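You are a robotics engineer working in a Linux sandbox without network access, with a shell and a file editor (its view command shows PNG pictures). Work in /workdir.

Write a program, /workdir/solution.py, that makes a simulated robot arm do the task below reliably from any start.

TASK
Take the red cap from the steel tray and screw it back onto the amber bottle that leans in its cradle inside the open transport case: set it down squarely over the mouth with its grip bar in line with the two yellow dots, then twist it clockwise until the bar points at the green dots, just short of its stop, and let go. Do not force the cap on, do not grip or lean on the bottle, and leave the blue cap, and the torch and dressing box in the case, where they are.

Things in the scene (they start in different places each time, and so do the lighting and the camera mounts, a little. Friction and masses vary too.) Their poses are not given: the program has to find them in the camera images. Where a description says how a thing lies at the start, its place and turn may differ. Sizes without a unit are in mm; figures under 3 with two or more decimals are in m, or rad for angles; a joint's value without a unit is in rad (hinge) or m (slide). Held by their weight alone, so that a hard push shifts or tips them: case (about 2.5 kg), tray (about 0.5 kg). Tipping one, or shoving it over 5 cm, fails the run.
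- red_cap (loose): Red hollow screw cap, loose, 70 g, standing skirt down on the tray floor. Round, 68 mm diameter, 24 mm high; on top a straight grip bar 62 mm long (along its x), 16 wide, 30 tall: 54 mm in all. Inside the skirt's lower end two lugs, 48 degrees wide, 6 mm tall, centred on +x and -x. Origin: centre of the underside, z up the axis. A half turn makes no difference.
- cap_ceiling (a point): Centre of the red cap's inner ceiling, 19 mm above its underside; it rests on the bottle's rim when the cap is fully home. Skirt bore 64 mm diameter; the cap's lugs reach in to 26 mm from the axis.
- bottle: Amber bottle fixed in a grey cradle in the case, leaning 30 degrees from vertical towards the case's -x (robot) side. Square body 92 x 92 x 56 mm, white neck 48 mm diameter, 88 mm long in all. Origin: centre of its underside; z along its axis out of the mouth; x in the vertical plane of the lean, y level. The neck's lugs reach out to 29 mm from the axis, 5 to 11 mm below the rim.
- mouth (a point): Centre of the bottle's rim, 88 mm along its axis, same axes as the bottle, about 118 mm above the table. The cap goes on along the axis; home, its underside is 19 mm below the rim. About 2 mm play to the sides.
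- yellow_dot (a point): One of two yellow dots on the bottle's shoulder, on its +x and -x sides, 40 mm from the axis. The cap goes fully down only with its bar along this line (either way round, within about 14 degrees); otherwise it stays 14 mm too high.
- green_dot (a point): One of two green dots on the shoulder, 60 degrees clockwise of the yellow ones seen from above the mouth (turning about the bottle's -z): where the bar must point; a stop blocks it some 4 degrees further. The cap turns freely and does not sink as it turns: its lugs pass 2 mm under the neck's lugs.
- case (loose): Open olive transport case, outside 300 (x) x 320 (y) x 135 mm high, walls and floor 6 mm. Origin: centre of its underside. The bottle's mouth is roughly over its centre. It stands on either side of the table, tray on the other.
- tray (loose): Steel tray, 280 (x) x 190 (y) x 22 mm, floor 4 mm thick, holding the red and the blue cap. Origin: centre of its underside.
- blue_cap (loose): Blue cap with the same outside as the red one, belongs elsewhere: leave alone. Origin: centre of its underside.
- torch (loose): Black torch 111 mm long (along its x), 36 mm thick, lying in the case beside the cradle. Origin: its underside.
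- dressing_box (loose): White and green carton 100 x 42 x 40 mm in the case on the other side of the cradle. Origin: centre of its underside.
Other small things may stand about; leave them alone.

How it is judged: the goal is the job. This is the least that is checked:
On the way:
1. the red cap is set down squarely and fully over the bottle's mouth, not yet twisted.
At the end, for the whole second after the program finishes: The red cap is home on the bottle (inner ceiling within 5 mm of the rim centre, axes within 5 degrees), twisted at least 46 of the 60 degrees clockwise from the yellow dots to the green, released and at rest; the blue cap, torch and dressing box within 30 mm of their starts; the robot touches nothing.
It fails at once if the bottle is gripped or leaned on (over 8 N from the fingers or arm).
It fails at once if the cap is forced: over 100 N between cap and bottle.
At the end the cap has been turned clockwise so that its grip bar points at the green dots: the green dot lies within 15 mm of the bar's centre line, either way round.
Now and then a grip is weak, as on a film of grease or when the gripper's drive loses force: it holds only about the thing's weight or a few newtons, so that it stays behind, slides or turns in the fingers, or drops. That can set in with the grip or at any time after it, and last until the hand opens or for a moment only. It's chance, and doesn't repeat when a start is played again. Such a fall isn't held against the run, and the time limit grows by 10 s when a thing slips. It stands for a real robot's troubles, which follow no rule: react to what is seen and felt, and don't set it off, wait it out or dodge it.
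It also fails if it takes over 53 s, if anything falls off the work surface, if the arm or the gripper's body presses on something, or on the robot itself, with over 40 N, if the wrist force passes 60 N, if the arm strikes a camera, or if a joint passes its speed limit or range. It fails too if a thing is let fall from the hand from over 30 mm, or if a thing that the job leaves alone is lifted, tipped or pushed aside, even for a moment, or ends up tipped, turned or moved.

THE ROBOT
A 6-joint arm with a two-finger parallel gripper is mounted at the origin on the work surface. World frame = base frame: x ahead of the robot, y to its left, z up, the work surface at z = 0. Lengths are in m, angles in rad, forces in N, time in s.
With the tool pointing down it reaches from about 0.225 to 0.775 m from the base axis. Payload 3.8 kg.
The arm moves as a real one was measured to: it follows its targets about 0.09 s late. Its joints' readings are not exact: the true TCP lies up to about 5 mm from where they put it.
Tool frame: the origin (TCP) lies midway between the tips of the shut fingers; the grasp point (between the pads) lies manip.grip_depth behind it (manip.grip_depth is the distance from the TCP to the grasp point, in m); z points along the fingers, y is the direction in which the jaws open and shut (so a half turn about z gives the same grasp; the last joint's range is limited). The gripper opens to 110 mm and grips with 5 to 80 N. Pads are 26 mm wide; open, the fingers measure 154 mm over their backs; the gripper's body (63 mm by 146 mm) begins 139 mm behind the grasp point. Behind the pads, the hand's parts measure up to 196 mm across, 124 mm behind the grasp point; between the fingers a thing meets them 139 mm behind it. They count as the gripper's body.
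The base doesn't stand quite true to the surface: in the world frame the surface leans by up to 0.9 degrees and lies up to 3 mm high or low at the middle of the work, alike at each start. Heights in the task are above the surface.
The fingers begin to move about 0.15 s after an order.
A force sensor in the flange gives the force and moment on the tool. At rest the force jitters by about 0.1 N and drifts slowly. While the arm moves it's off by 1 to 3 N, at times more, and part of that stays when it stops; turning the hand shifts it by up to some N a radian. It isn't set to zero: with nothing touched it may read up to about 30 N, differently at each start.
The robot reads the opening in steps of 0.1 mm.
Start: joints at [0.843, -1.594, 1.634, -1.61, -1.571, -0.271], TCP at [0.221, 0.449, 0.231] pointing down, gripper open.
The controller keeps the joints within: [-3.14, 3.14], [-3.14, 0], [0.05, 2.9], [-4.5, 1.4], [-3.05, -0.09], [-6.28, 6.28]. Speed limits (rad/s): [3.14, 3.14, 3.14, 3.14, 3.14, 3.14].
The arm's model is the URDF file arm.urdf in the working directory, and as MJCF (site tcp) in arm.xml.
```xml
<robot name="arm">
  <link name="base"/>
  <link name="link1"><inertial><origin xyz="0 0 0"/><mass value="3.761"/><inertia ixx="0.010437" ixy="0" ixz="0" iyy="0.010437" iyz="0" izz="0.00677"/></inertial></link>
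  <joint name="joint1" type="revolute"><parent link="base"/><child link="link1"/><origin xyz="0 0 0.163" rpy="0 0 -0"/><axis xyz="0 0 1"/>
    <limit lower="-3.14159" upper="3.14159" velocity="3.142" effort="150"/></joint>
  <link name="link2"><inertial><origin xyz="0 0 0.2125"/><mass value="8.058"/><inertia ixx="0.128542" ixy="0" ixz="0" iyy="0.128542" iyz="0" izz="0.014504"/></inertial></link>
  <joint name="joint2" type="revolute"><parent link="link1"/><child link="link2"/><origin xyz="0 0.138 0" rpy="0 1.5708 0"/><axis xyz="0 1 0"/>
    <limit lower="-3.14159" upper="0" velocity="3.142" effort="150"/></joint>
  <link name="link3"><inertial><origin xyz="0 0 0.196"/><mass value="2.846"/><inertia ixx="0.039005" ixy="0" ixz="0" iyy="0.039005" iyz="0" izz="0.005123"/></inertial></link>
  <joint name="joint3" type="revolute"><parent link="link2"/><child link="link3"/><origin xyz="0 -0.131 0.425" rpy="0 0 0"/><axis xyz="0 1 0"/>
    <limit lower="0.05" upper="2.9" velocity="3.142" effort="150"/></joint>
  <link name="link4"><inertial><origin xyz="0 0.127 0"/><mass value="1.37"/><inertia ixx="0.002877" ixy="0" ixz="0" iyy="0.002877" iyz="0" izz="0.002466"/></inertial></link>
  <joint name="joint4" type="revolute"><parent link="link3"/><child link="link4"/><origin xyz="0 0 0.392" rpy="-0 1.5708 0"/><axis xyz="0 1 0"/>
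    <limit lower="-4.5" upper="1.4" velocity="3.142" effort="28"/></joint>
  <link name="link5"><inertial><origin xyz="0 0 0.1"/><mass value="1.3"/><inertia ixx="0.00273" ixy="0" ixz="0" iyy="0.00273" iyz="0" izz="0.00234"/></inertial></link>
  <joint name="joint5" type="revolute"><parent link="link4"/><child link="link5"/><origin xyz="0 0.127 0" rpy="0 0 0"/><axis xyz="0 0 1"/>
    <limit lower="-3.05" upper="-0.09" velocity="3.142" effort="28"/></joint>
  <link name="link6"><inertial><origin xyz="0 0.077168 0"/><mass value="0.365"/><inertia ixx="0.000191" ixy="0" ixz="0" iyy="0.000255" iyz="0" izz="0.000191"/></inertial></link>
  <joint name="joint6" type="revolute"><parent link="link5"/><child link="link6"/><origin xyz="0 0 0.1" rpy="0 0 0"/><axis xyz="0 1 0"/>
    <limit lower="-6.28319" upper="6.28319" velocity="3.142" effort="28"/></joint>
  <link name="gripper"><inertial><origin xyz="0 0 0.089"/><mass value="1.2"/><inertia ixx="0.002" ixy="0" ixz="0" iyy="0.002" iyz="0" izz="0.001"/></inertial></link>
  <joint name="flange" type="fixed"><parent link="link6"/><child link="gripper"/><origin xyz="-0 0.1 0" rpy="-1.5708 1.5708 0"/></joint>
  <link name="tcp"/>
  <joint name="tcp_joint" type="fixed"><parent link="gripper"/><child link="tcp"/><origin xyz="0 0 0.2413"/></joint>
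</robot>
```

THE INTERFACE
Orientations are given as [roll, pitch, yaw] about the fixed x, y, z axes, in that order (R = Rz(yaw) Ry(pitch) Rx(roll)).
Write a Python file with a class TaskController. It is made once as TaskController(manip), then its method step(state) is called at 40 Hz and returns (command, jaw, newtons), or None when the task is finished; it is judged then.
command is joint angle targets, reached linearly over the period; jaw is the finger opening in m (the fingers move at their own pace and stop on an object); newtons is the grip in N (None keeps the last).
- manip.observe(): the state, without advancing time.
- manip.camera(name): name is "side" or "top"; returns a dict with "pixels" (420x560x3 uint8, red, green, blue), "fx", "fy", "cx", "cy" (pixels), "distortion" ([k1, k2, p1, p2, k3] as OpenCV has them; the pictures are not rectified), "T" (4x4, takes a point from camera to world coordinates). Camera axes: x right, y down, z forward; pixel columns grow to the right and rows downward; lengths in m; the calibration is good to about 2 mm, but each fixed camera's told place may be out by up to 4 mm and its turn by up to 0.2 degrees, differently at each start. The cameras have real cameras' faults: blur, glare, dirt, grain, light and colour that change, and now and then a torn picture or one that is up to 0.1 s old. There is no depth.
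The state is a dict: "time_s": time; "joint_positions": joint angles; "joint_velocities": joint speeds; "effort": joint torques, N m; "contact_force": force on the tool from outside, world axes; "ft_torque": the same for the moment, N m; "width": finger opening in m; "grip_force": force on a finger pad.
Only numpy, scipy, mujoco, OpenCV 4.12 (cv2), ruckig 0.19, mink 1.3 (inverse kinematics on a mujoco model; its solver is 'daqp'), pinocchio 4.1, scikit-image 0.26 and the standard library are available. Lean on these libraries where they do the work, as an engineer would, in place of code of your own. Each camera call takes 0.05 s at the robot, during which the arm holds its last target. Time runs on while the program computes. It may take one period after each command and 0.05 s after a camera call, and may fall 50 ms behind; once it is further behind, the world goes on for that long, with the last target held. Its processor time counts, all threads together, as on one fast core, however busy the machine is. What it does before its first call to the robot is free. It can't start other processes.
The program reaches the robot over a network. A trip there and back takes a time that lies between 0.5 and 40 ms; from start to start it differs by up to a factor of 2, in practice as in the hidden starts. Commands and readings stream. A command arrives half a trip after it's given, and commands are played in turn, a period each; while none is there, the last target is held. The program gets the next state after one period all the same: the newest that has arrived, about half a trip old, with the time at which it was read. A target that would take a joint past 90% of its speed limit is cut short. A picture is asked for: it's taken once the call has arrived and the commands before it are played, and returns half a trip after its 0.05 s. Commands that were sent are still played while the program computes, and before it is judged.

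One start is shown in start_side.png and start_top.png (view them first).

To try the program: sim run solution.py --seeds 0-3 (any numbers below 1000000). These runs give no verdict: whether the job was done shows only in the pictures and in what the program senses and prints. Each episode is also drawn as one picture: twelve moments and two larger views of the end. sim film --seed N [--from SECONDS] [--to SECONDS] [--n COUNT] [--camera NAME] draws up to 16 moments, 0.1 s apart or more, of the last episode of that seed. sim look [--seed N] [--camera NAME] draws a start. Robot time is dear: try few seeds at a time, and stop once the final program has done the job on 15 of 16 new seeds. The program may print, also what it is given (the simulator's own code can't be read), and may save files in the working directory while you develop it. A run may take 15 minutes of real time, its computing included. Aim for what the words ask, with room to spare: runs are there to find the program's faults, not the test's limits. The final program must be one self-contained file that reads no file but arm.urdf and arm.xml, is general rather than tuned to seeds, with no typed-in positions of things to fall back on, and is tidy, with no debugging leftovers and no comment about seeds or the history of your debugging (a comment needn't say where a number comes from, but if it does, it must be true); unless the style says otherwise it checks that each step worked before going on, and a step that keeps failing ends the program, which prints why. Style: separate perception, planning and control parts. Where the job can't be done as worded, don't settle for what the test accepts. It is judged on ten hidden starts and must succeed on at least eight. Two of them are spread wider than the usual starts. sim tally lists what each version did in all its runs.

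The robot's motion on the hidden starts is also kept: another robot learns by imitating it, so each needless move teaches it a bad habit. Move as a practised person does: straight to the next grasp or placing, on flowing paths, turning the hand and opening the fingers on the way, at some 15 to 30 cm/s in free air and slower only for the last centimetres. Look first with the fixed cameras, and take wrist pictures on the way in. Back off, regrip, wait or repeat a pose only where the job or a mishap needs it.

View /workdir/start_side.png

View /workdir/start_top.png

```bash
cd /workdir; ls -la; cat arm.xml; sim --help; nproc; python -V
```

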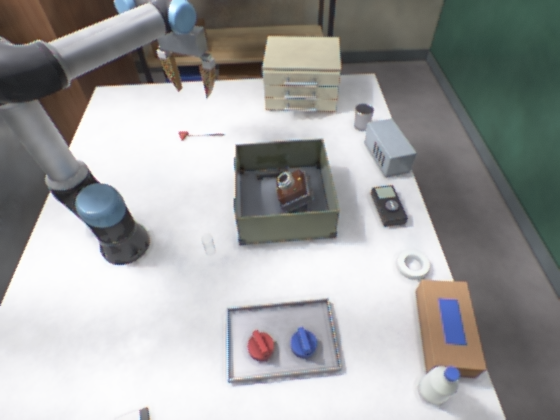

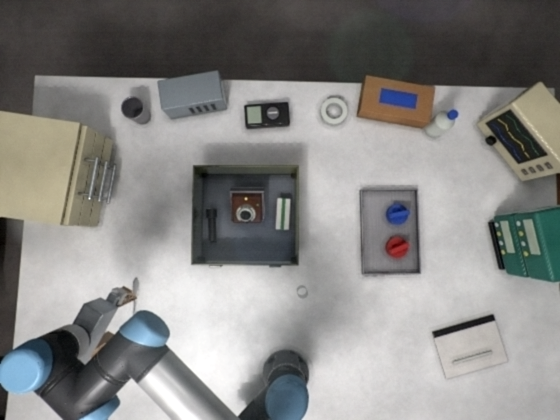

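```text
total 548
drwxr-xr-x  3 agent agent   4096 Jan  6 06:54 .
drwxr-xr-x 23 root  root    4096 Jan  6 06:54 ..
-rw-r--r--  1 agent agent   2853 Jan  1  1970 arm.urdf
-rw-r--r--  1 agent agent   1907 Jan  1  1970 arm.xml
drwxr-xr-x  2 agent agent   4096 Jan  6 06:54 pics
-rw-r--r--  1 agent agent 247690 Jan  1  1970 start_side.png
-rw-r--r--  1 agent agent 287184 Jan  1  1970 start_top.png
<mujoco model="arm">
  <compiler angle="radian" eulerseq="XYZ"/>
  <worldbody>
    <body name="link1" pos="0 0 0.163" euler="0 0 -0">
      <joint name="joint1" axis="0 0 1" range="-3.14159 3.14159" armature="2.93"/>
      <inertial pos="0 0 0" mass="3.761" fullinertia="0.010437 0.010437 0.00677 0 0 0"/>
      <body name="link2" pos="0 0.138 0" euler="0 1.5708 0">
        <joint name="joint2" axis="0 1 0" range="-3.14159 0" armature="2.94"/>
        <inertial pos="0 0 0.2125" mass="8.058" fullinertia="0.128542 0.128542 0.014504 0 0 0"/>
        <body name="link3" pos="0 -0.131 0.425" euler="0 0 0">
          <joint name="joint3" axis="0 1 0" range="0.05 2.9" armature="2.6"/>
          <inertial pos="0 0 0.196" mass="2.846" fullinertia="0.039005 0.039005 0.005123 0 0 0"/>
          <body name="link4" pos="0 0 0.392" euler="-0 1.5708 0">
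            <joint name="joint4" axis="0 1 0" range="-4.5 1.4" armature="0.307"/>
            <inertial pos="0 0.127 0" mass="1.37" fullinertia="0.002877 0.002877 0.002466 0 0 0"/>
            <body name="link5" pos="0 0.127 0" euler="0 0 0">
              <joint name="joint5" axis="0 0 1" range="-3.05 -0.09" armature="0.302"/>
              <inertial pos="0 0 0.1" mass="1.3" fullinertia="0.00273 0.00273 0.00234 0 0 0"/>
              <body name="link6" pos="0 0 0.1" euler="0 0 0">
                <joint name="joint6" axis="0 1 0" range="-6.28319 6.28319" armature="0.292"/>
                <inertial pos="0 0.077168 0" mass="0.365" fullinertia="0.000191 0.000255 0.000191 0 0 0"/>
                <body name="gripper" pos="-0 0.1 0" euler="-1.5708 1.5708 0">
                  <inertial pos="0 0 0.089" mass="1.2" diaginertia="0.002 0.002 0.001"/>
                  <site name="tcp" pos="0 0 0.2413"/>
                </body>
              </body>
            </body>
          </body>
        </body>
      </body>
    </body>
  </worldbody>
</mujoco>usage: sim [-h] {run,look,film,tally} ...

positional arguments:
  {run,look,film,tally}

options:
  -h, --help            show this help message and exit
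4
Python 3.13.15
```

```bash
cd /workdir; sim run --help; sim look --help; sim film --help; ls pics; python -c "import matplotlib" ; pip list 2>/dev/null
cat > probe.py <<'E'
import numpy as np, pickle, os, time
class TaskController:
    def __init__(s, m):
        s.m=m; s.n=0
        print([a for a in dir(m) if not a.startswith('_')], m.grip_depth)
        st=m.observe(); print(st)
        d={}
        for c in ('side','top'):
            d[c]=[m.camera(c) for i in range(4)]
            print(c,{k:v for k,v in d[c][0].items() if k!='pixels'})
        print(m.observe()['time_s'])
        os.makedirs('data',exist_ok=True)
        k=len(os.listdir('data'))
        pickle.dump(d,open(f'data/{k:03d}.pkl','wb'))
    def step(s,st):
        return None
E
sim run probe.py --seeds 0
```

```text
usage: sim run [-h] [--seeds SEEDS] [--film] program

positional arguments:
  program

options:
  -h, --help     show this help message and exit
  --seeds SEEDS
  --film
usage: sim look [-h] [--seed SEED] [--camera CAMERA]

options:
  -h, --help       show this help message and exit
  --seed SEED
  --camera CAMERA
usage: sim film [-h] [--seed SEED] [--from START] [--to STOP] [--n N]
                [--camera CAMERA]

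options:
  -h, --help       show this help message and exit
  --seed SEED
  --from START
  --to STOP
  --n N
  --camera CAMERA
seed 0: ran (1.73 s)
  peaks (forces smoothed over 0.04 s; joint_speed as a share of its limit): {'wrist_N': 0.03, 'joint_speed': 0.0}
  printed:
    ['IKError', 'camera', 'grip_depth', 'observe'] 0.0189
    {'time_s': 0.0, 'joint_positions': array([ 0.842688, -1.594308,  1.633824, -1.610292, -1.5708  , -0.27132 ]), 'joint_velocities': array([ 8.34871824e-04, -4.96764827e-04, -1.63719466e-03, -6.01266331e-04,
           -1.60021252e-03, -6.52308660e-07]), 'effort': array([-1.64834676e-01, -2.28671154e+01, -2.46249317e+01, -2.87439428e+00,
           -2.26104853e-03,  4.56291292e-03]), 'contact_force': array([  3.51520558,   6.10170063, -10.1785956 ]), 'ft_torque': array([ 0.27437694, -0.04686627,  0.06716807]), 'grip_force': 0.0, 'width': 0.110514}
    side {'fx': 381.2375, 'fy': 380.76500000000004, 'cx': 283.7525, 'cy': 210.59375, 'distortion': array([-0.05472,  0.05893, -0.00073,  0.0007 , -0.01938]), 'T': array([[ 9.96799808e-01, -6.24110306e-02,  4.99500408e-02,
             4.72738472e-01],
           [-7.99378793e-02, -7.76042171e-01,  6.25594504e-01,
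            -7.04814546e-01],
           [-2.80659558e-04, -6.27585382e-01, -7.78547693e-01,
             9.79015542e-01],
           [ 0.00000000e+00,  0.00000000e+00,  0.00000000e+00,
             1.00000000e+00]])}
    top {'fx': 370.37, 'fy': 370.37, 'cx': 279.5, 'cy': 209.5, 'distortion': array([-0.05,  0.06,  0.  ,  0.  ,  0.  ]), 'T': array([[-0.00587525, -0.99838564,  0.05649429,  0.46269053],
           [-0.99988802,  0.00508774, -0.01407335,  0.02085418],
           [ 0.0137632 , -0.05657065, -0.99830373,  1.2324954 ],
           [ 0.        ,  0.        ,  0.        ,  1.        ]])}
    0.4333
1 run
Traceback (most recent call last):
  File "<string>", line 1, in <module>
    import matplotlib
ModuleNotFoundError: No module named 'matplotlib'
```

```bash
cd /workdir; sim run probe.py --seeds 1-15 | grep -E "seed|^    0\." ; ls data pics; sim look --seed 3 --camera top; sim look --seed 3 --camera wrist
```

```text
seed 1: ran (1.72 s)
    0.425
seed 2: ran (1.73 s)
    0.4333
seed 3: ran (1.72 s)
    0.425
seed 4: ran (1.72 s)
    0.425
seed 5: ran (1.72 s)
    0.425
seed 6: ran (1.72 s)
    0.425
seed 7: ran (1.73 s)
    0.4333
seed 8: ran (1.72 s)
    0.425
seed 9: ran (1.72 s)
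    0.4167
seed 10: ran (1.73 s)
    0.4333
seed 11: ran (1.73 s)
    0.4333
seed 12: ran (1.73 s)
    0.4333
seed 13: ran (1.72 s)
    0.425
seed 14: ran (1.72 s)
    0.425
seed 15: ran (1.73 s)
    0.4333
data:
000.pkl
001.pkl
002.pkl
003.pkl
004.pkl
005.pkl
006.pkl
007.pkl
008.pkl
009.pkl
010.pkl
011.pkl
012.pkl
013.pkl
014.pkl
015.pkl

pics:
picture: /workdir/pics/look_1.png
refused: cameras: side, top
```

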